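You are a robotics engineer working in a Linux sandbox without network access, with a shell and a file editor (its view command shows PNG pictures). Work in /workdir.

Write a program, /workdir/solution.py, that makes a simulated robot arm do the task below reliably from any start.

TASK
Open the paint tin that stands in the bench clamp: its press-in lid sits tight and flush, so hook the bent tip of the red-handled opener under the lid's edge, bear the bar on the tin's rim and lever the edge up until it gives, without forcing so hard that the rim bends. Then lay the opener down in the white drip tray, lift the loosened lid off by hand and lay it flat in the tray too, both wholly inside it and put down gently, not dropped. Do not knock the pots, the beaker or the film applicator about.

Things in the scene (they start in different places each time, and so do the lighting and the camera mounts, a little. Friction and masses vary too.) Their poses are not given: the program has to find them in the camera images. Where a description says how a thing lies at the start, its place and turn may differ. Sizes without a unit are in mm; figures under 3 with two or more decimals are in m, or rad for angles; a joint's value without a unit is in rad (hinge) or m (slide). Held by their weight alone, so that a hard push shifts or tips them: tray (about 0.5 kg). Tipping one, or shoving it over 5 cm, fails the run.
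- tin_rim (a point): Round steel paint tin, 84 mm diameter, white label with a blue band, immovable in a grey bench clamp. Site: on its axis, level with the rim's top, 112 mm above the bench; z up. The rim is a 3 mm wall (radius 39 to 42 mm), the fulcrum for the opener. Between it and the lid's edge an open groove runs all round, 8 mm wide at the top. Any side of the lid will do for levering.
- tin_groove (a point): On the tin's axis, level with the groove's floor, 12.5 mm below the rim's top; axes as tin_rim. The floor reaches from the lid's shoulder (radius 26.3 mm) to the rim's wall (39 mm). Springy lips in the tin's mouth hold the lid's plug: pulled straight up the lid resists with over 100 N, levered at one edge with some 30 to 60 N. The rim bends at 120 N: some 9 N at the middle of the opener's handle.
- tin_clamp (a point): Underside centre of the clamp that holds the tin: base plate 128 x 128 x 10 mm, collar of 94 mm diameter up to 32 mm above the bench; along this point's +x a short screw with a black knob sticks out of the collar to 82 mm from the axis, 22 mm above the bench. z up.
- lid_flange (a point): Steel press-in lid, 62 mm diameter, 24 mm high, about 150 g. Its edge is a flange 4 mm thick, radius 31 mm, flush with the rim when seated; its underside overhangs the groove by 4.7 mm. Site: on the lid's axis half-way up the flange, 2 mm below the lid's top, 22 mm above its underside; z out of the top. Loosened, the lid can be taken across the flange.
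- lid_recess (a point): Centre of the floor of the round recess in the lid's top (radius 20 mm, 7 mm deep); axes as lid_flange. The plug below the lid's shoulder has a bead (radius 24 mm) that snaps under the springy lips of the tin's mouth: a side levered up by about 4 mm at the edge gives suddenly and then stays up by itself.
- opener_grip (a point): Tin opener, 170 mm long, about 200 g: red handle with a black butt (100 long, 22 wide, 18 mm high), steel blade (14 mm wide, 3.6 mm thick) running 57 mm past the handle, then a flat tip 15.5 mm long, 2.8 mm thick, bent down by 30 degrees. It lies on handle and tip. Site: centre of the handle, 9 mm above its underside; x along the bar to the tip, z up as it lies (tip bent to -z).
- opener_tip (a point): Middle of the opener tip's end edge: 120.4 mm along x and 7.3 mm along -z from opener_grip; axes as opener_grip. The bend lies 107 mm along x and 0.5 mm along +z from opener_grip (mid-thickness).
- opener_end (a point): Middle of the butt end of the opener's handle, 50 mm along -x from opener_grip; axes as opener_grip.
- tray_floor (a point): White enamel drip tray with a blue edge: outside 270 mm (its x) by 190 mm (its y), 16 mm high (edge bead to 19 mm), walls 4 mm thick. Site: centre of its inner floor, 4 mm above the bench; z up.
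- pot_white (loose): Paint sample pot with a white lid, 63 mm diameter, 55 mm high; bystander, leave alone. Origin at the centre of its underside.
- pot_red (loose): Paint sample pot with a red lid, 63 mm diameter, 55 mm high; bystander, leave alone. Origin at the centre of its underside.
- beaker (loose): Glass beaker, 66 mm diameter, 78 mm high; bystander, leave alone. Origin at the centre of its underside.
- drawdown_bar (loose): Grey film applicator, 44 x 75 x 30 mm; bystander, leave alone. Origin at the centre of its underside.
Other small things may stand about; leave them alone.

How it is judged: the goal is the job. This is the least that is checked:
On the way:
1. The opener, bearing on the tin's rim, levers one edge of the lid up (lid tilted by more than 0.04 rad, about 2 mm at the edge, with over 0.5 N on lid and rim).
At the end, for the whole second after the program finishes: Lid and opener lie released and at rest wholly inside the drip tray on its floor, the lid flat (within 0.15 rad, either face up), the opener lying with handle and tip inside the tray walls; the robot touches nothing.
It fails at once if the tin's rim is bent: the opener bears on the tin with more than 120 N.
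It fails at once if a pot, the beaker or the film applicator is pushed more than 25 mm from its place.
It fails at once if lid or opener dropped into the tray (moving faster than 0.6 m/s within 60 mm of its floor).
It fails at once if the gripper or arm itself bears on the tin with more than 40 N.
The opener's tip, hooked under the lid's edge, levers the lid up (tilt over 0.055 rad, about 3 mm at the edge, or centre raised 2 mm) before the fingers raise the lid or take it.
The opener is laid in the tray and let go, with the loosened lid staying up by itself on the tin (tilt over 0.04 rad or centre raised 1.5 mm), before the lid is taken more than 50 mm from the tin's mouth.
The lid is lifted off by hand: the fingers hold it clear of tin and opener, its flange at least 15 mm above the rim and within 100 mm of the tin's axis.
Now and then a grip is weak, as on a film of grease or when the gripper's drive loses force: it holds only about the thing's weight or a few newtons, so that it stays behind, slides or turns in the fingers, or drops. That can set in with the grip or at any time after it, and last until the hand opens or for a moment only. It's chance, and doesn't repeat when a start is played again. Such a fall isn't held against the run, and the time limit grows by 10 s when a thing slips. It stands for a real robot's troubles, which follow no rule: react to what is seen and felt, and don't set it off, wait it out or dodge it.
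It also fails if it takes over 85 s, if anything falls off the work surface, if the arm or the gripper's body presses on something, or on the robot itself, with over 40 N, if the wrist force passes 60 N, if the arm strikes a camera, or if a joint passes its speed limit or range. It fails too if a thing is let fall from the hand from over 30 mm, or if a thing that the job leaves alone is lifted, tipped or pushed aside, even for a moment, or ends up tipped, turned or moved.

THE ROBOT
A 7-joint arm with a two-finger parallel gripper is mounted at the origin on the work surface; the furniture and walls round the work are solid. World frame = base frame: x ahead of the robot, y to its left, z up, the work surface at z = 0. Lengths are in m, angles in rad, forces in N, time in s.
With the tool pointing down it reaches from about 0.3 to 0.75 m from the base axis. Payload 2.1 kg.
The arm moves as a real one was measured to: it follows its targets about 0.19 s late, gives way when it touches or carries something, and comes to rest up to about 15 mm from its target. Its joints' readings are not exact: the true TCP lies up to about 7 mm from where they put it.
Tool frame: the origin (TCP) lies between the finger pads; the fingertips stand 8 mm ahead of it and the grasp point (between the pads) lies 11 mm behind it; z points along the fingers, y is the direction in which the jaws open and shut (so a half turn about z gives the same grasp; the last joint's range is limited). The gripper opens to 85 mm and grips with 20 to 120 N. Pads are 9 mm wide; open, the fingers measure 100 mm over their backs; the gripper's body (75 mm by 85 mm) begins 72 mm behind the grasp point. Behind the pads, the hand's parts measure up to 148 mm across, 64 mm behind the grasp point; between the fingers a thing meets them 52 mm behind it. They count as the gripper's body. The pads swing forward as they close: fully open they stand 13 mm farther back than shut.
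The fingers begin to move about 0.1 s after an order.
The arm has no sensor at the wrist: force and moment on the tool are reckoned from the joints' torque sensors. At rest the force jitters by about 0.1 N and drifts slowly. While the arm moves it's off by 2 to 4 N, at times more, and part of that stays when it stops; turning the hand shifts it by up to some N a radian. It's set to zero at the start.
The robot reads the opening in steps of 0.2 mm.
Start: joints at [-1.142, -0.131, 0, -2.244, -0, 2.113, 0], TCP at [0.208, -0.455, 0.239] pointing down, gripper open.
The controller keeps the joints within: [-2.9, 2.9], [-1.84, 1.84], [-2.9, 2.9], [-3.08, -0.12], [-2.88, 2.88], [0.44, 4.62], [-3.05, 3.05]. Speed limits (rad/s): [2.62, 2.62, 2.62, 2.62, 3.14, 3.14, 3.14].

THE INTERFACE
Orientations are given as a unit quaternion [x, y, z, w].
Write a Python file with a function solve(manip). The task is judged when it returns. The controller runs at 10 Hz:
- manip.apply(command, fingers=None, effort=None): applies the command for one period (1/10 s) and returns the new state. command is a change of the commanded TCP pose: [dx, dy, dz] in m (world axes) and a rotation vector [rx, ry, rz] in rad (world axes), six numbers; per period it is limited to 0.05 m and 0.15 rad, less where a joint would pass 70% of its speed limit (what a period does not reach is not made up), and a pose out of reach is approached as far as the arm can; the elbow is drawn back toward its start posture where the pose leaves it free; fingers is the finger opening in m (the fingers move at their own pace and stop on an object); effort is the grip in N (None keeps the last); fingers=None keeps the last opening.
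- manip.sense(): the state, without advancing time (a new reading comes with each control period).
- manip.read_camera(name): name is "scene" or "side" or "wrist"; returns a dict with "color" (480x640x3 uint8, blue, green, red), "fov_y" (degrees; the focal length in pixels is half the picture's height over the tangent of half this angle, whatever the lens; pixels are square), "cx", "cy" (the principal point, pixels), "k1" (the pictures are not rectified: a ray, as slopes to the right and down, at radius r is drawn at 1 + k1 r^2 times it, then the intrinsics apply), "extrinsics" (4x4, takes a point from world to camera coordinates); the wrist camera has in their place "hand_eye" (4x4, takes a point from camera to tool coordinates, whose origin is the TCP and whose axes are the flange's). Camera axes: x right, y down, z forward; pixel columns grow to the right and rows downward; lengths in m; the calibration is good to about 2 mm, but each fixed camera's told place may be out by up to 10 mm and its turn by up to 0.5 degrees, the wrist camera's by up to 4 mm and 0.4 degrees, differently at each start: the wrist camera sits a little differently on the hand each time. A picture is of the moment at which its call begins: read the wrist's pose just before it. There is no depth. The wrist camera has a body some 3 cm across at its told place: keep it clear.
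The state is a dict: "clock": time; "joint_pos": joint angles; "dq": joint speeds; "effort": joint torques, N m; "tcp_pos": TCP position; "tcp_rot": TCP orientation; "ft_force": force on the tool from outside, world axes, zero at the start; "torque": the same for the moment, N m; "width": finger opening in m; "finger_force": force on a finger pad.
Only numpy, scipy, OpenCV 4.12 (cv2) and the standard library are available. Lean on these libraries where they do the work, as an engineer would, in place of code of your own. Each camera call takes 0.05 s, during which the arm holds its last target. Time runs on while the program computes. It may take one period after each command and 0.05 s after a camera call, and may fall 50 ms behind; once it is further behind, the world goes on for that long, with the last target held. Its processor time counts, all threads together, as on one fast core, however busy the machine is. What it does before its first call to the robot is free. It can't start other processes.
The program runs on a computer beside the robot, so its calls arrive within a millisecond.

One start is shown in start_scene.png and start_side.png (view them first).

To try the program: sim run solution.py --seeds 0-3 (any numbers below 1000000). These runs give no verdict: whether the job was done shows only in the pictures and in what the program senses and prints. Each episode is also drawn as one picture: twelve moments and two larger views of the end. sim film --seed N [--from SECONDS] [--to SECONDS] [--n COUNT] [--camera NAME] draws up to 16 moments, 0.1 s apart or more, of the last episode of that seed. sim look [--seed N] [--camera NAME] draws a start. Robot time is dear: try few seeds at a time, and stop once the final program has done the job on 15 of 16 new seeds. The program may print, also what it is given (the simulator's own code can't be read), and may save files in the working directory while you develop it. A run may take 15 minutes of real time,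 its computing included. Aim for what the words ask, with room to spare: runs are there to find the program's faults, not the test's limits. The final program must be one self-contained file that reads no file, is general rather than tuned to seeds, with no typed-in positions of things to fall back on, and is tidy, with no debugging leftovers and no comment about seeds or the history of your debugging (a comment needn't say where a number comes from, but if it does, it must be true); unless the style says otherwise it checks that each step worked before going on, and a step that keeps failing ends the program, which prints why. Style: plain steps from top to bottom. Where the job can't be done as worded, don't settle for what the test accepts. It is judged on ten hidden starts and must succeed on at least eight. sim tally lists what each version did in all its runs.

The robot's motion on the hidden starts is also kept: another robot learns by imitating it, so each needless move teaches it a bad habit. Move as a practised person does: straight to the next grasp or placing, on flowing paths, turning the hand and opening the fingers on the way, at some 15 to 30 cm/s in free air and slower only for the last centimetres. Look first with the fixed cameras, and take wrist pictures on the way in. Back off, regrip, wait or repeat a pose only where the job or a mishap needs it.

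View /workdir/start_scene.png

View /workdir/start_side.png

```bash
cd /workdir; ls -la; sim --help; nproc; python3 -c "import matplotlib; print(1)"
```

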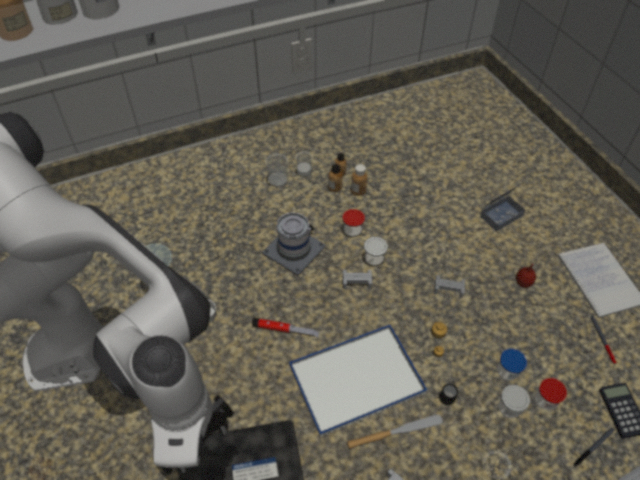

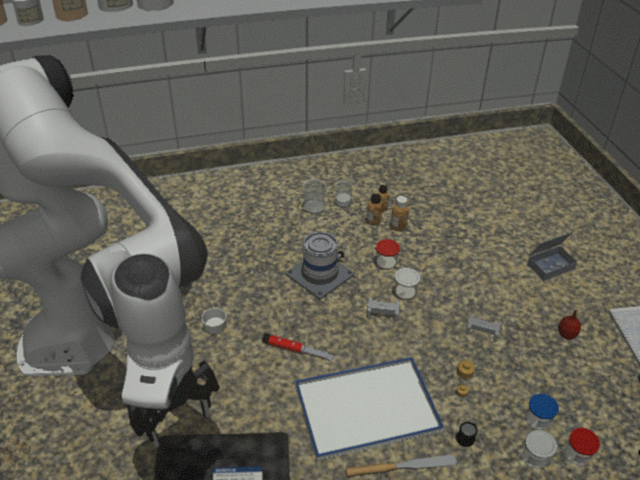

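```text
total 1012
drwxr-xr-x  3 agent agent   4096 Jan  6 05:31 .
drwxr-xr-x 23 root  root    4096 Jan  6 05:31 ..
drwxr-xr-x  2 agent agent   4096 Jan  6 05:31 pics
-rw-r--r--  1 agent agent 481738 Jan  1  1970 start_scene.png
-rw-r--r--  1 agent agent 539701 Jan  1  1970 start_side.png
usage: sim [-h] {run,look,film,tally} ...

positional arguments:
  {run,look,film,tally}

options:
  -h, --help            show this help message and exit
4
Traceback (most recent call last):
  File "<string>", line 1, in <module>
    import matplotlib; print(1)
    ^^^^^^^^^^^^^^^^^
ModuleNotFoundError: No module named 'matplotlib'
```

```bash
cd /workdir; sim run --help; sim look --help; sim film --help; for s in 1 2 3 4 5 6; do sim look --seed $s; done; ls pics
```

```text
usage: sim run [-h] [--seeds SEEDS] [--film] program

positional arguments:
  program

options:
  -h, --help     show this help message and exit
  --seeds SEEDS
  --film
usage: sim look [-h] [--seed SEED] [--camera CAMERA]

options:
  -h, --help       show this help message and exit
  --seed SEED
  --camera CAMERA
usage: sim film [-h] [--seed SEED] [--from START] [--to STOP] [--n N]
                [--camera CAMERA]

options:
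  -h, --help       show this help message and exit
  --seed SEED
  --from START
  --to STOP
  --n N
  --camera CAMERA
picture: /workdir/pics/look_1.png
picture: /workdir/pics/look_2.png
picture: /workdir/pics/look_3.png
picture: /workdir/pics/look_4.png
picture: /workdir/pics/look_5.png
picture: /workdir/pics/look_6.png
look_1.png
look_2.png
look_3.png
look_4.png
look_5.png
look_6.png
```

```bash
cd /workdir; python3 -c "
import cv2,numpy as np
im=[cv2.imread(f'pics/look_{i}.png') for i in range(1,7)]
print(im[0].shape)
cv2.imwrite('m.png',np.vstack([np.hstack(im[i:i+2]) for i in (0,2,4)]))"
```

View /workdir/m.png

```text
(480, 640, 3)
```

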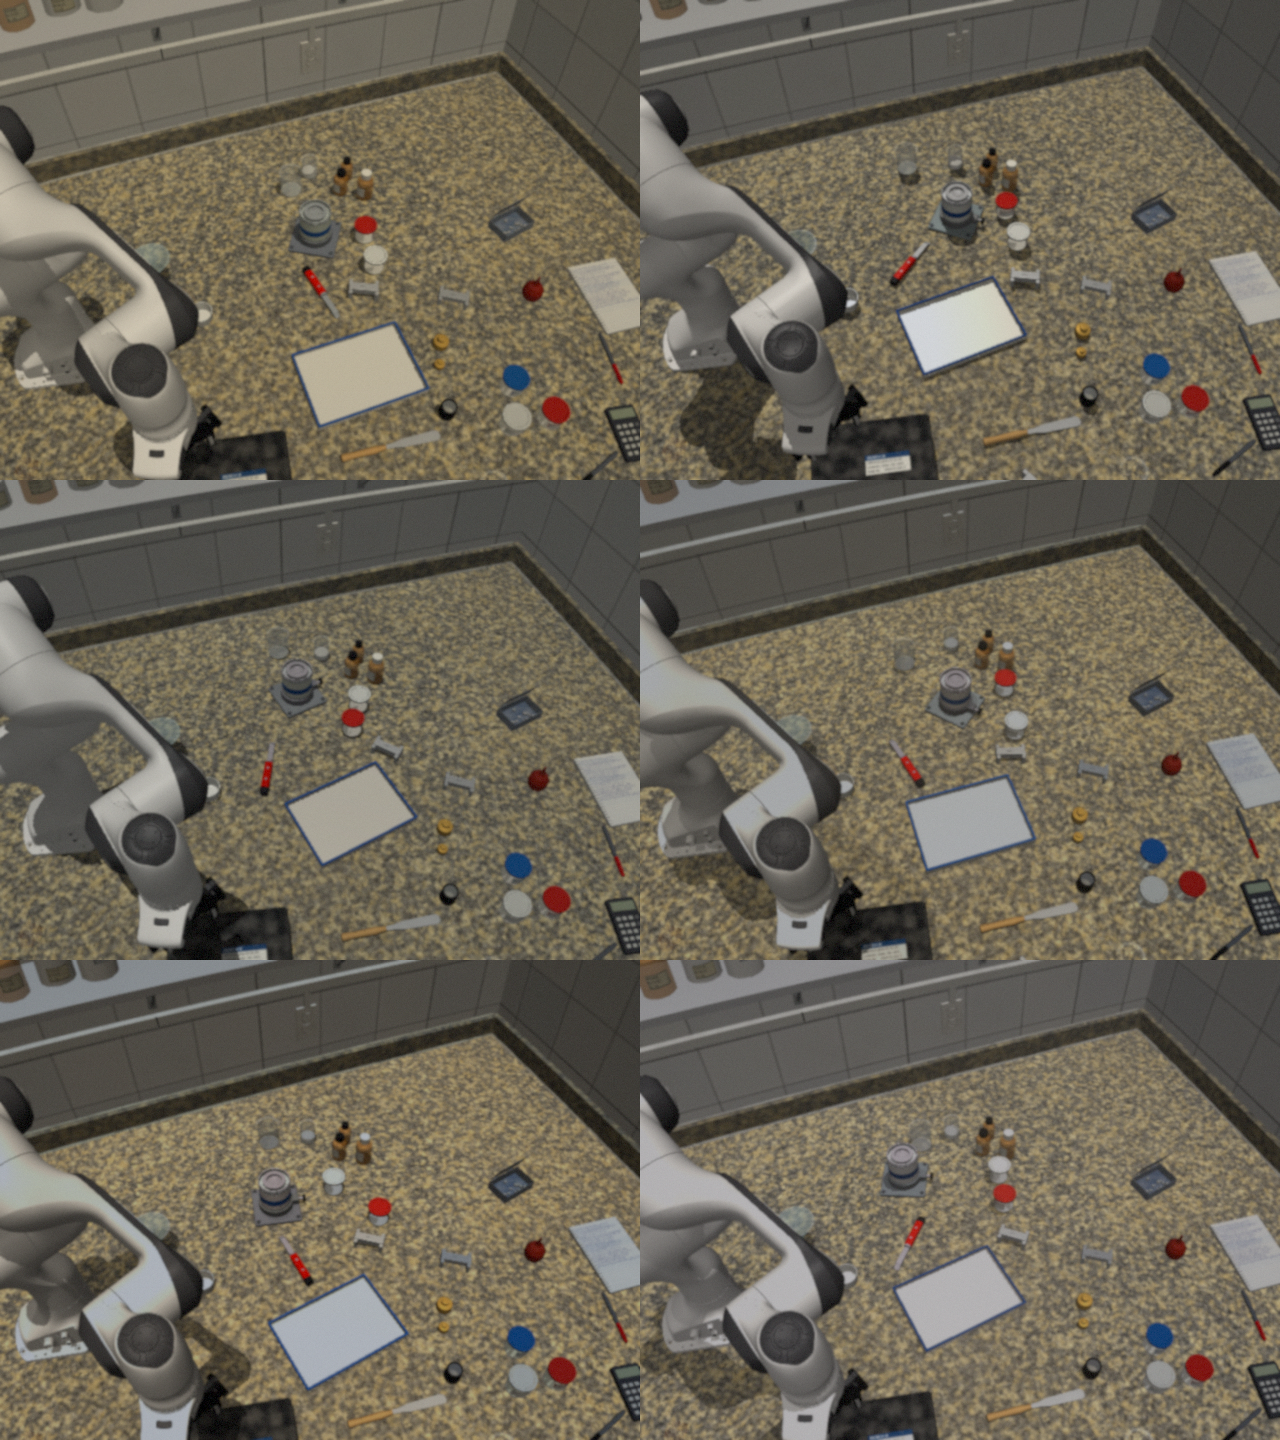

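```bash
cd /workdir; mkdir -p d; cat > probe0.py <<'E'
import numpy as np, pickle, cv2, time
from scipy.spatial.transform import Rotation as R
def solve(m):
    np.set_printoptions(precision=4,suppress=True)
    s=m.sense(); print(s)
    out={}
    for n in ('scene','side','wrist'):
        c=m.read_camera(n); out[n]=c
        print(n,{k:v for k,v in c.items() if k!='color'})
    out['s']=s
    pickle.dump(out,open('d/p0.pkl','wb'))
    cv2.imwrite('d/w0.png',out['wrist']['color'])
E
sim run probe0.py --seeds 1
```

View /workdir/d/w0.png

```text
seed 1: ran (1.45 s)
  peaks (forces smoothed over 0.04 s; joint_speed as a share of its limit): {'wrist_N': 0.04, 'joint_speed': 0.0}
  printed:
    {'clock': 0.0, 'joint_pos': array([-1.142 , -0.1307,  0.    , -2.2431,  0.    ,  2.1125, -0.    ]), 'dq': array([-0.0028, -0.0005,  0.0037,  0.0022,  0.002 ,  0.0024,  0.0018]), 'effort': array([ -0.0066, -26.3732,  -0.1286,  23.1274,   0.6907,   2.3967,
            -0.0039]), 'tcp_pos': array([ 0.208 , -0.4549,  0.2394]), 'tcp_rot': array([ 0.8414, -0.5405,  0.    ,  0.    ]), 'ft_force': array([0., 0., 0.]), 'torque': array([ 0.006 , -0.0136,  0.004 ]), 'finger_force': 0.0, 'width': 0.085412}
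    scene {'fov_y': 44.79819676233729, 'cx': 309.18782361241733, 'cy': 234.52388821802546, 'k1': -0.09030500502232328, 'extrinsics': array([[ 0.9358, -0.3524, -0.0014, -0.5689],
           [-0.2718, -0.7193, -0.6394,  0.2797],
           [ 0.2243,  0.5987, -0.7689,  1.3952],
           [ 0.    ,  0.    ,  0.    ,  1.    ]])}
    side {'fov_y': 40.21581163532789, 'cx': 325.5353408649328, 'cy': 245.4486209100481, 'k1': -0.12763237804878905, 'extrinsics': array([[ 0.9536, -0.3008, -0.0093, -0.5654],
           [-0.2164, -0.6639, -0.7158,  0.2056],
           [ 0.2092,  0.6846, -0.6982,  1.4909],
           [ 0.    ,  0.    ,  0.    ,  1.    ]])}
    wrist {'fov_y': 69.62588750423386, 'cx': 322.9476716909392, 'cy': 238.33642909550522, 'k1': -0.06075333949203827, 'hand_eye': array([[-0.0012,  0.9663,  0.2575, -0.0731],
           [-1.    , -0.0009, -0.0013, -0.0074],
           [-0.0011, -0.2575,  0.9663, -0.162 ],
           [ 0.    ,  0.    ,  0.    ,  1.    ]])}
1 run
```

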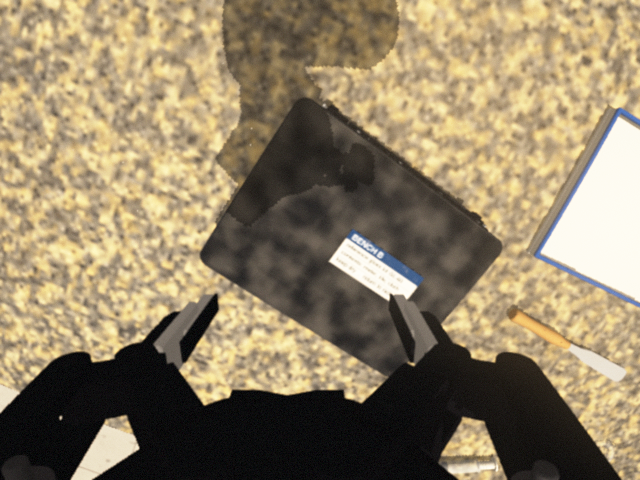

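```bash
cd /workdir; cat > probe1.py <<'E'
import numpy as np, pickle, glob
def solve(m):
    out={n:m.read_camera(n) for n in ('scene','side','wrist')}
    out['s']=m.sense()
    k=int(out['scene']['cx']*1000)
    print(k, out['wrist']['hand_eye'][:3,3], out['wrist']['fov_y'])
    pickle.dump(out,open(f'd/fix_{k}.pkl','wb'))
E
sim run probe1.py --seeds 0-7 | grep -v peaks
cat > v.py <<'E'
import numpy as np, pickle, cv2, glob
def proj(c,P):
    T=c['extrinsics']; q=P@T[:3,:3].T+T[:3,3]; u=q[...,:2]/q[...,2:]
    u=u*(1+c['k1']*(u**2).sum(-1,keepdims=True)); f=240/np.tan(np.radians(c['fov_y'])/2)
    return u*f+[c['cx'],c['cy']]
ims=[]
for f in sorted(glob.glob('d/fix_*.pkl')):
    o=pickle.load(open(f,'rb'))
    X,Y=np.meshgrid(np.arange(.2,.9,.0016),np.arange(.45,-.45,-.0016))
    uv=proj(o['side'],np.dstack([X,Y,0*X+.01])).astype('f4')
    ims.append(cv2.remap(o['side']['color'],uv,None,cv2.INTER_CUBIC))
cv2.imwrite('m.png',np.vstack([np.hstack(ims[:4]),np.hstack(ims[4:8])]))
E
python3 v.py
```

View /workdir/m.png

```text
seed 0: ran (1.45 s)
  printed:
    309187 [-0.07310371 -0.00743136 -0.16200001] 69.62588750423386
seed 1: ran (1.45 s)
  printed:
    309187 [-0.07310429 -0.00742564 -0.16199965] 69.62588750423386
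seed 2: ran (1.45 s)
  printed:
    309187 [-0.07310208 -0.00741847 -0.16199902] 69.62588750423386
seed 3: ran (1.45 s)
  printed:
    309187 [-0.07310468 -0.00742764 -0.16199982] 69.62588750423386
seed 4: ran (1.45 s)
  printed:
    309187 [-0.07310452 -0.00742554 -0.16199966] 69.62588750423386
seed 5: ran (1.45 s)
  printed:
    309187 [-0.073102   -0.00742215 -0.16199925] 69.62588750423386
seed 6: ran (1.45 s)
  printed:
    309187 [-0.07310489 -0.00742649 -0.16199975] 69.62588750423386
seed 7: ran (1.45 s)
  printed:
    309187 [-0.07310743 -0.00742174 -0.16199963] 69.62588750423386
8 run
Traceback (most recent call last):
  File "/workdir/v.py", line 12, in <module>
    cv2.imwrite('m.png',np.vstack([np.hstack(ims[:4]),np.hstack(ims[4:8])]))
                                                      ~~~~~~~~~^^^^^^^^^^
ValueError: need at least one array to concatenate
```

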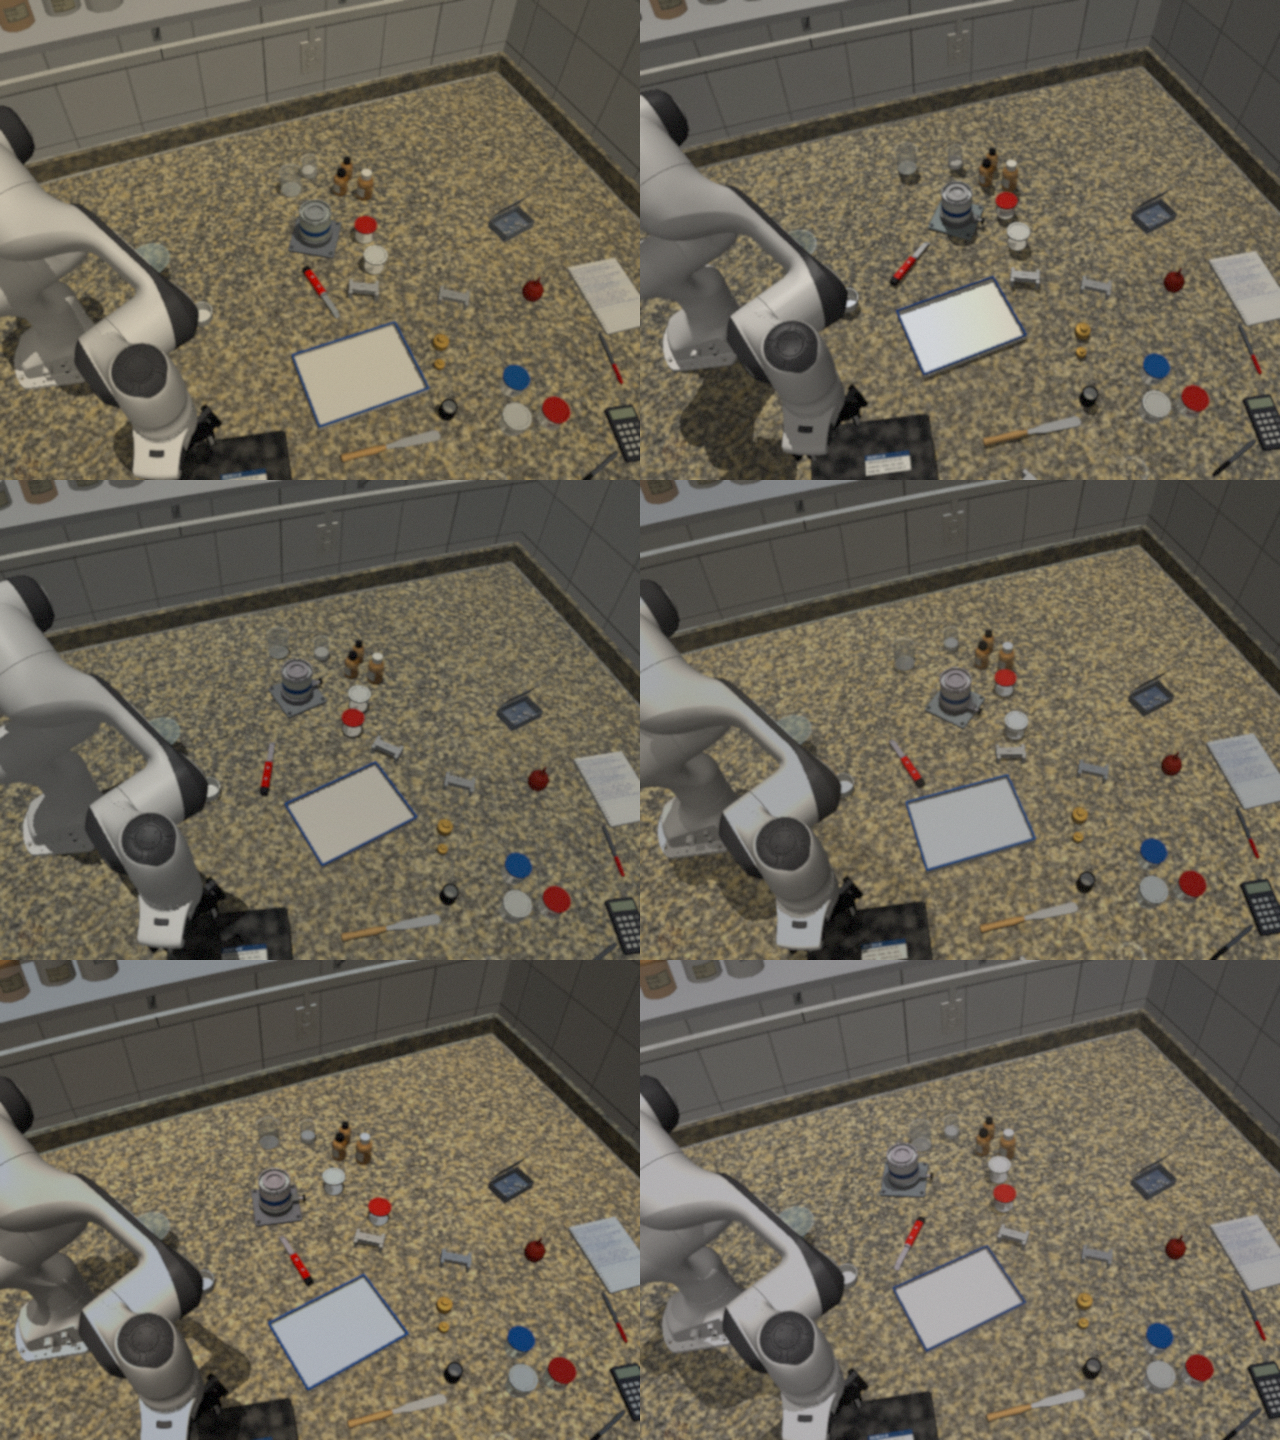

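```bash
cd /workdir; rm d/fix_*; sed -i "s/k=int(.*/k=int(out['scene']['color'].sum()%100000)/; s/print(k, .*/print(k)/" probe1.py; sim run probe1.py --seeds 0-7 | grep -v peaks | paste - - -; python3 v.py
```

View /workdir/m.png

```text
seed 0: ran (1.45 s)	  printed:	    65176
seed 1: ran (1.45 s)	  printed:	    12654
seed 2: ran (1.45 s)	  printed:	    40641
seed 3: ran (1.45 s)	  printed:	    38847
seed 4: ran (1.45 s)	  printed:	    87815
seed 5: ran (1.45 s)	  printed:	    17683
seed 6: ran (1.45 s)	  printed:	    28855
seed 7: ran (1.45 s)	  printed:	    61589
8 run
```

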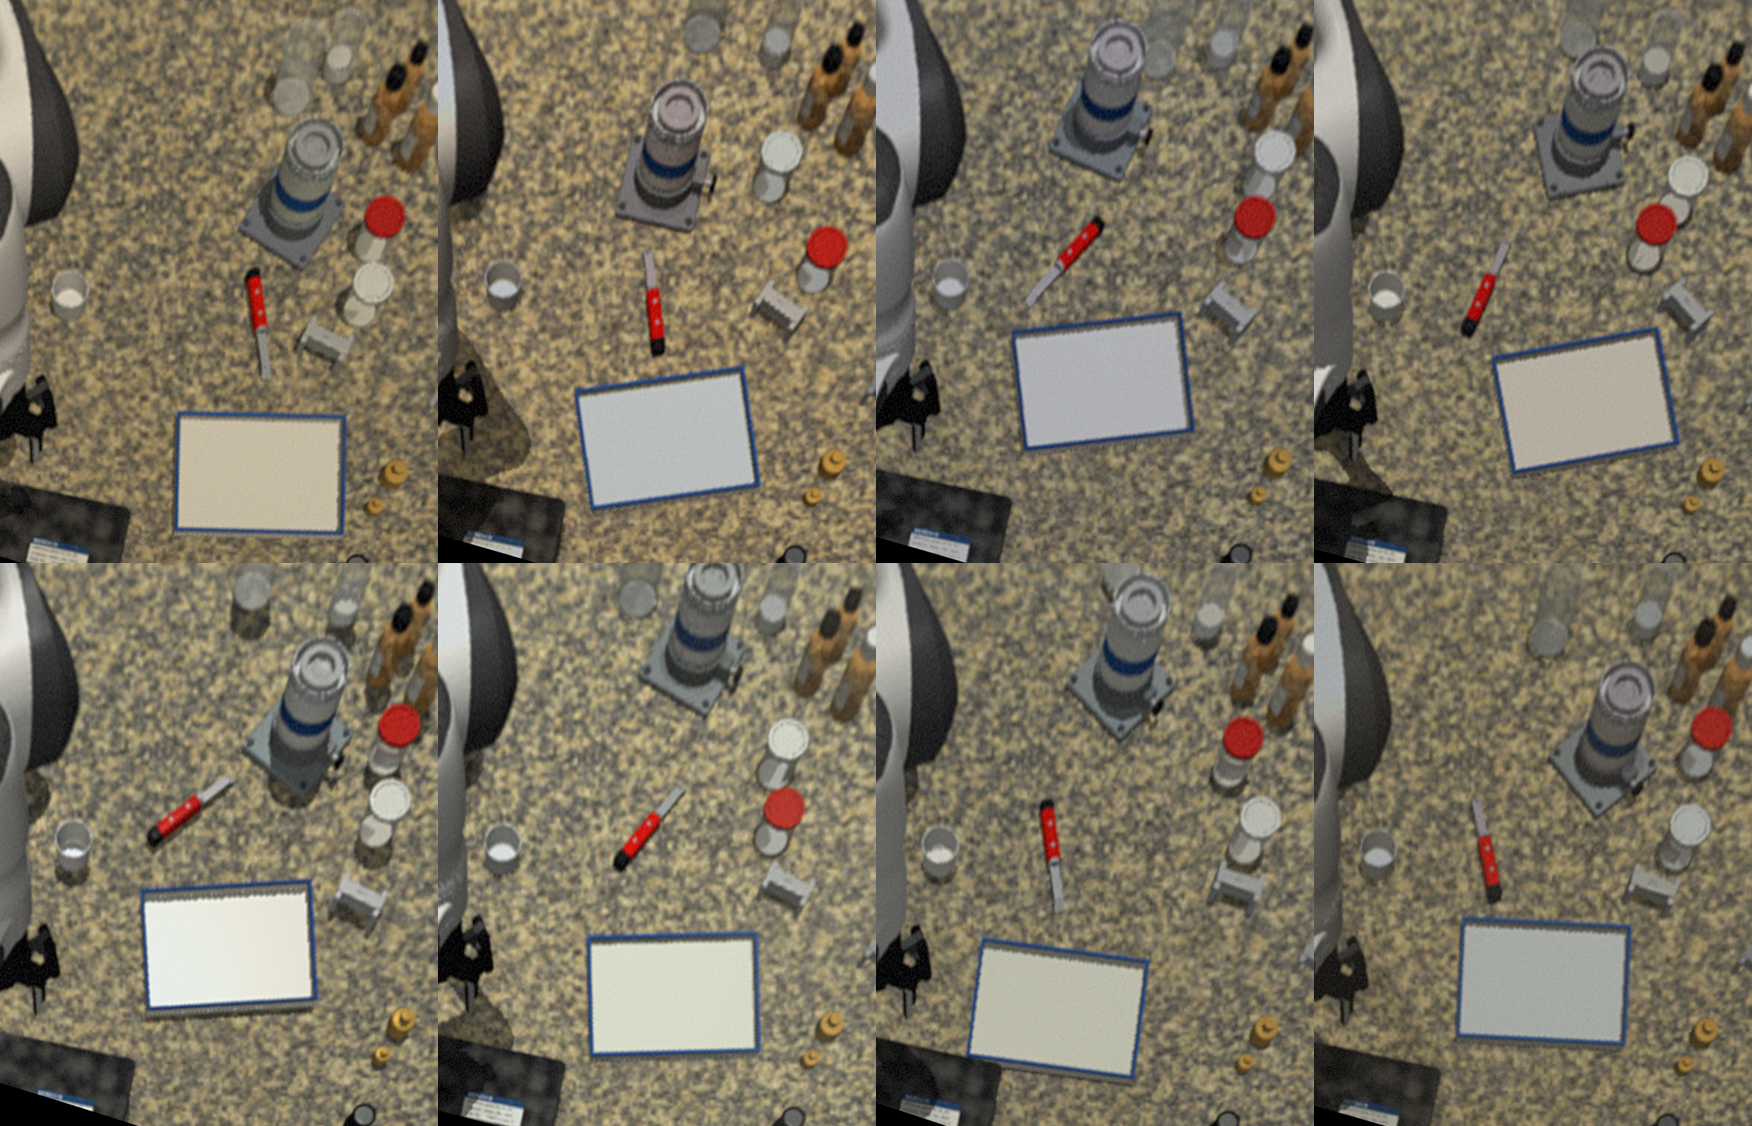

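```bash
cd /workdir; cat > base.py <<'E'
import cv2
import numpy as np
from scipy.optimize import least_squares
from scipy.spatial.transform import Rotation as Rot
cv2.setNumThreads(1)
rad = np.radians
UP = np.array([0., 0., 1.])

def hand_rot(heading, pitch):
    return Rot.from_euler('ZY', [heading, pitch]).as_matrix() @ np.diag([-1., 1., -1.])
def along(h): return np.array([np.cos(h), np.sin(h), 0.])

class View:
    def __init__(self, cam, state=None):
        self.img = cam['color']
        self.f = 240 / np.tan(rad(cam['fov_y']) / 2)
        self.c = np.array([cam['cx'], cam['cy']]); self.k1 = cam['k1']
        if 'extrinsics' in cam:
            T = np.linalg.inv(cam['extrinsics'])
        else:
            T = np.eye(4); T[:3,:3] = Rot.from_quat(state['tcp_rot']).as_matrix(); T[:3,3] = state['tcp_pos']
            T = T @ cam['hand_eye']
        self.R, self.eye = T[:3,:3], T[:3,3]
    def project(self, P):
        q = (P - self.eye) @ self.R
        u = q[..., :2] / np.maximum(q[..., 2:], 1e-3)
        r2 = np.minimum((u*u).sum(-1, keepdims=True), 2.)
        return u * (1 + self.k1*r2) * self.f + self.c
    def ray(self, px):
        d = (np.asarray(px, float) - self.c) / self.f; u = d
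        for _ in range(6): u = d / (1 + self.k1*(u*u).sum(-1, keepdims=True))
        return np.concatenate([u, np.ones_like(u[..., :1])], -1) @ self.R.T
    def on_plane(self, px, z):
        d = self.ray(px)
        return self.eye + d * (z - self.eye[2]) / d[..., 2:]

def blobs(mask, min_px):
    n, lab, st, _ = cv2.connectedComponentsWithStats(mask.astype(np.uint8))
    for i in range(1, n):
        x, y, w, h, a = st[i]
        if a >= min_px:
            yield np.argwhere(lab[y:y+h, x:x+w] == i)[:, ::-1] + [x, y]
def blue(img):
    b, g, r = cv2.split(img.astype(np.float32))
    return (b - r) > 0.2*(b + r) + 5
def red(img):
    b, g, r = cv2.split(img.astype(np.float32))
    return r > 2.0*np.maximum(b, g) + 15
def box(P):
    (x, y), (w, h), a = cv2.minAreaRect((P[:, :2]*1000).astype(np.float32))
    if w < h: w, h, a = h, w, a + 90
    return np.array([x, y])/1000, w/1000, h/1000, rad(a)
def find_tray(v):
    m = cv2.morphologyEx(blue(v.img).astype(np.uint8), cv2.MORPH_CLOSE, np.ones((5,5)))
    for px in blobs(m, 150):
        c, l, w, a = box(v.on_plane(px, .018))
        if abs(l-.272) < .02 and abs(w-.192) < .02: return c, a, l, w
def find_tin(v):
    out=[]
    for px in blobs(blue(v.img), 40):
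        P = v.on_plane(px, .068); c = P.mean(0)
        away = c - v.eye; away[2] = 0; away /= np.linalg.norm(away)
        w = np.ptp(P @ np.cross(away, UP)); d = np.ptp(P@away)
        if .06 < w < .1 and np.hypot(*c[:2])<.85: out.append((c + .033*away, w, d,len(px)))
    return out
def find_opener(v):
    out=[]
    for px in blobs(red(v.img), 60):
        c, l, w, a = box(v.on_plane(px, .014))
        if .06 < l < .11 and .014 < w < .04 and np.hypot(*c)<.85:
            c = np.r_[c, .014]
            g = v.img.max(2)
            e = [np.mean([g[tuple(np.round(v.project(c + s*(l/2+k)*along(a))).astype(int)[::-1])] for k in (.004,.007,.010)]) for s in (1,-1)]
            out.append((c, l, w, a if e[0]>e[1] else a+np.pi, e))
    return out
E
cat > t.py <<'E'
from base import *
import glob,pickle
np.set_printoptions(precision=3,suppress=True,legacy='1.25')
for f in sorted(glob.glob('d/fix_*.pkl')):
    o=pickle.load(open(f,'rb'));print(f)
    for n in('scene','side'):
        v=View(o[n]); r=lambda L:[np.round(x,3) for x in L]
        print(' tray',r(find_tray(v) or []),'\n   tin',[r(x) for x in find_tin(v)],'\n   op',[r(x) for x in find_opener(v)])
E
python3 t.py
```

```text
d/fix_12654.pkl
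 tray [] 
   tin [[array([0.669, 0.117, 0.068]), 0.069, 0.025, 68], [array([ 0.754, -0.266,  0.068]), 0.066, 0.086, 57]] 
   op [[array([ 0.612, -0.022,  0.014]), 0.084, 0.022, 4.852, array([ 37.   , 113.667])]]
 tray [array([ 0.614, -0.311]), 3.119, 0.269, 0.189] 
   tin [[array([0.665, 0.103, 0.068]), 0.078, 0.036, 129]] 
   op [[array([ 0.609, -0.038,  0.014]), 0.088, 0.022, 4.857, array([ 21.   , 132.333])]]
d/fix_17683.pkl
 tray [array([ 0.566, -0.263]), 0.141, 0.27, 0.19] 
   tin [[array([0.556, 0.139, 0.068]), 0.069, 0.024, 66]] 
   op [[array([ 0.547, -0.068,  0.014]), 0.079, 0.021, 1.696, array([141.667,  24.   ])]]
 tray [array([ 0.564, -0.255]), 0.142, 0.272, 0.193] 
   tin [[array([0.558, 0.152, 0.068]), 0.079, 0.038, 124]] 
   op [[array([ 0.546, -0.056,  0.014]), 0.082, 0.022, 1.678, array([153.333,  31.333])]]
d/fix_28855.pkl
 tray [] 
   tin [] 
   op [[array([0.516, 0.055, 0.014]), 0.08, 0.02, 3.989, array([ 52., 124.])]]
 tray [array([ 0.561, -0.165]), 0.115, 0.273, 0.192] 
   tin [[array([0.558, 0.242, 0.068]), 0.077, 0.039, 121], [array([ 0.321, -0.408,  0.068]), 0.065, 0.016, 142]] 
   op [[array([0.523, 0.055, 0.014]), 0.086, 0.023, 3.988, array([ 23.667, 114.333])]]
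d/fix_38847.pkl
 tray [array([ 0.627, -0.189]), 0.18, 0.27, 0.189] 
   tin [[array([0.615, 0.213, 0.068]), 0.072, 0.026, 72], [array([ 0.638, -0.277,  0.068]), 0.075, 0.069, 51], [array([ 0.534, -0.287,  0.068]), 0.073, 0.038, 53]] 
   op [[array([ 0.46 , -0.024,  0.014]), 0.078, 0.02, 1.156, array([121.333,  32.667])]]
 tray [array([ 0.631, -0.195]), 0.179, 0.27, 0.189] 
   tin [[array([0.622, 0.204, 0.068]), 0.078, 0.037, 123]] 
   op [[array([ 0.467, -0.029,  0.014]), 0.08, 0.021, 1.152, array([135.   ,  28.667])]]
d/fix_40641.pkl
 tray [] 
   tin [[array([0.661, 0.159, 0.068]), 0.071, 0.023, 64]] 
   op [[array([0.472, 0.041, 0.014]), 0.078, 0.023, 0.67, array([146.   ,  42.333])]]
 tray [array([ 0.564, -0.166]), 0.059, 0.272, 0.192] 
   tin [[array([0.675, 0.162, 0.068]), 0.077, 0.039, 126]] 
   op [[array([0.484, 0.04 , 0.014]), 0.082, 0.024, 0.664, array([156.667,  53.   ])]]
d/fix_61589.pkl
 tray [] 
   tin [[array([ 0.532, -0.152,  0.068]), 0.087, 0.036, 49]] 
   op [[array([0.525, 0.009, 0.014]), 0.08, 0.021, 0.884, array([131.333,  43.   ])]]
 tray [array([ 0.574, -0.245]), 0.02, 0.271, 0.193] 
   tin [[array([0.6  , 0.289, 0.068]), 0.072, 0.035, 81]] 
   op [[array([0.524, 0.011, 0.014]), 0.081, 0.023, 0.89, array([161.333,  32.667])]]
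d/fix_65176.pkl
 tray [] 
   tin [] 
   op [[array([0.483, 0.023, 0.014]), 0.081, 0.02, 4.841, array([ 49.   , 114.667])]]
 tray [array([ 0.489, -0.267]), 3.012, 0.27, 0.192] 
   tin [[array([0.59 , 0.254, 0.068]), 0.077, 0.042, 130]] 
   op [[array([0.477, 0.013, 0.014]), 0.085, 0.022, 4.849, array([30.667, 83.   ])]]
d/fix_87815.pkl
 tray [] 
   tin [] 
   op [[array([ 0.475, -0.026,  0.014]), 0.079, 0.021, 1.766, array([133.   ,  42.667])]]
 tray [array([ 0.565, -0.223]), 3.09, 0.269, 0.191] 
   tin [[array([0.659, 0.127, 0.068]), 0.071, 0.027, 65]] 
   op [[array([ 0.478, -0.03 ,  0.014]), 0.078, 0.021, 1.772, array([126.   ,  38.667])]]
```

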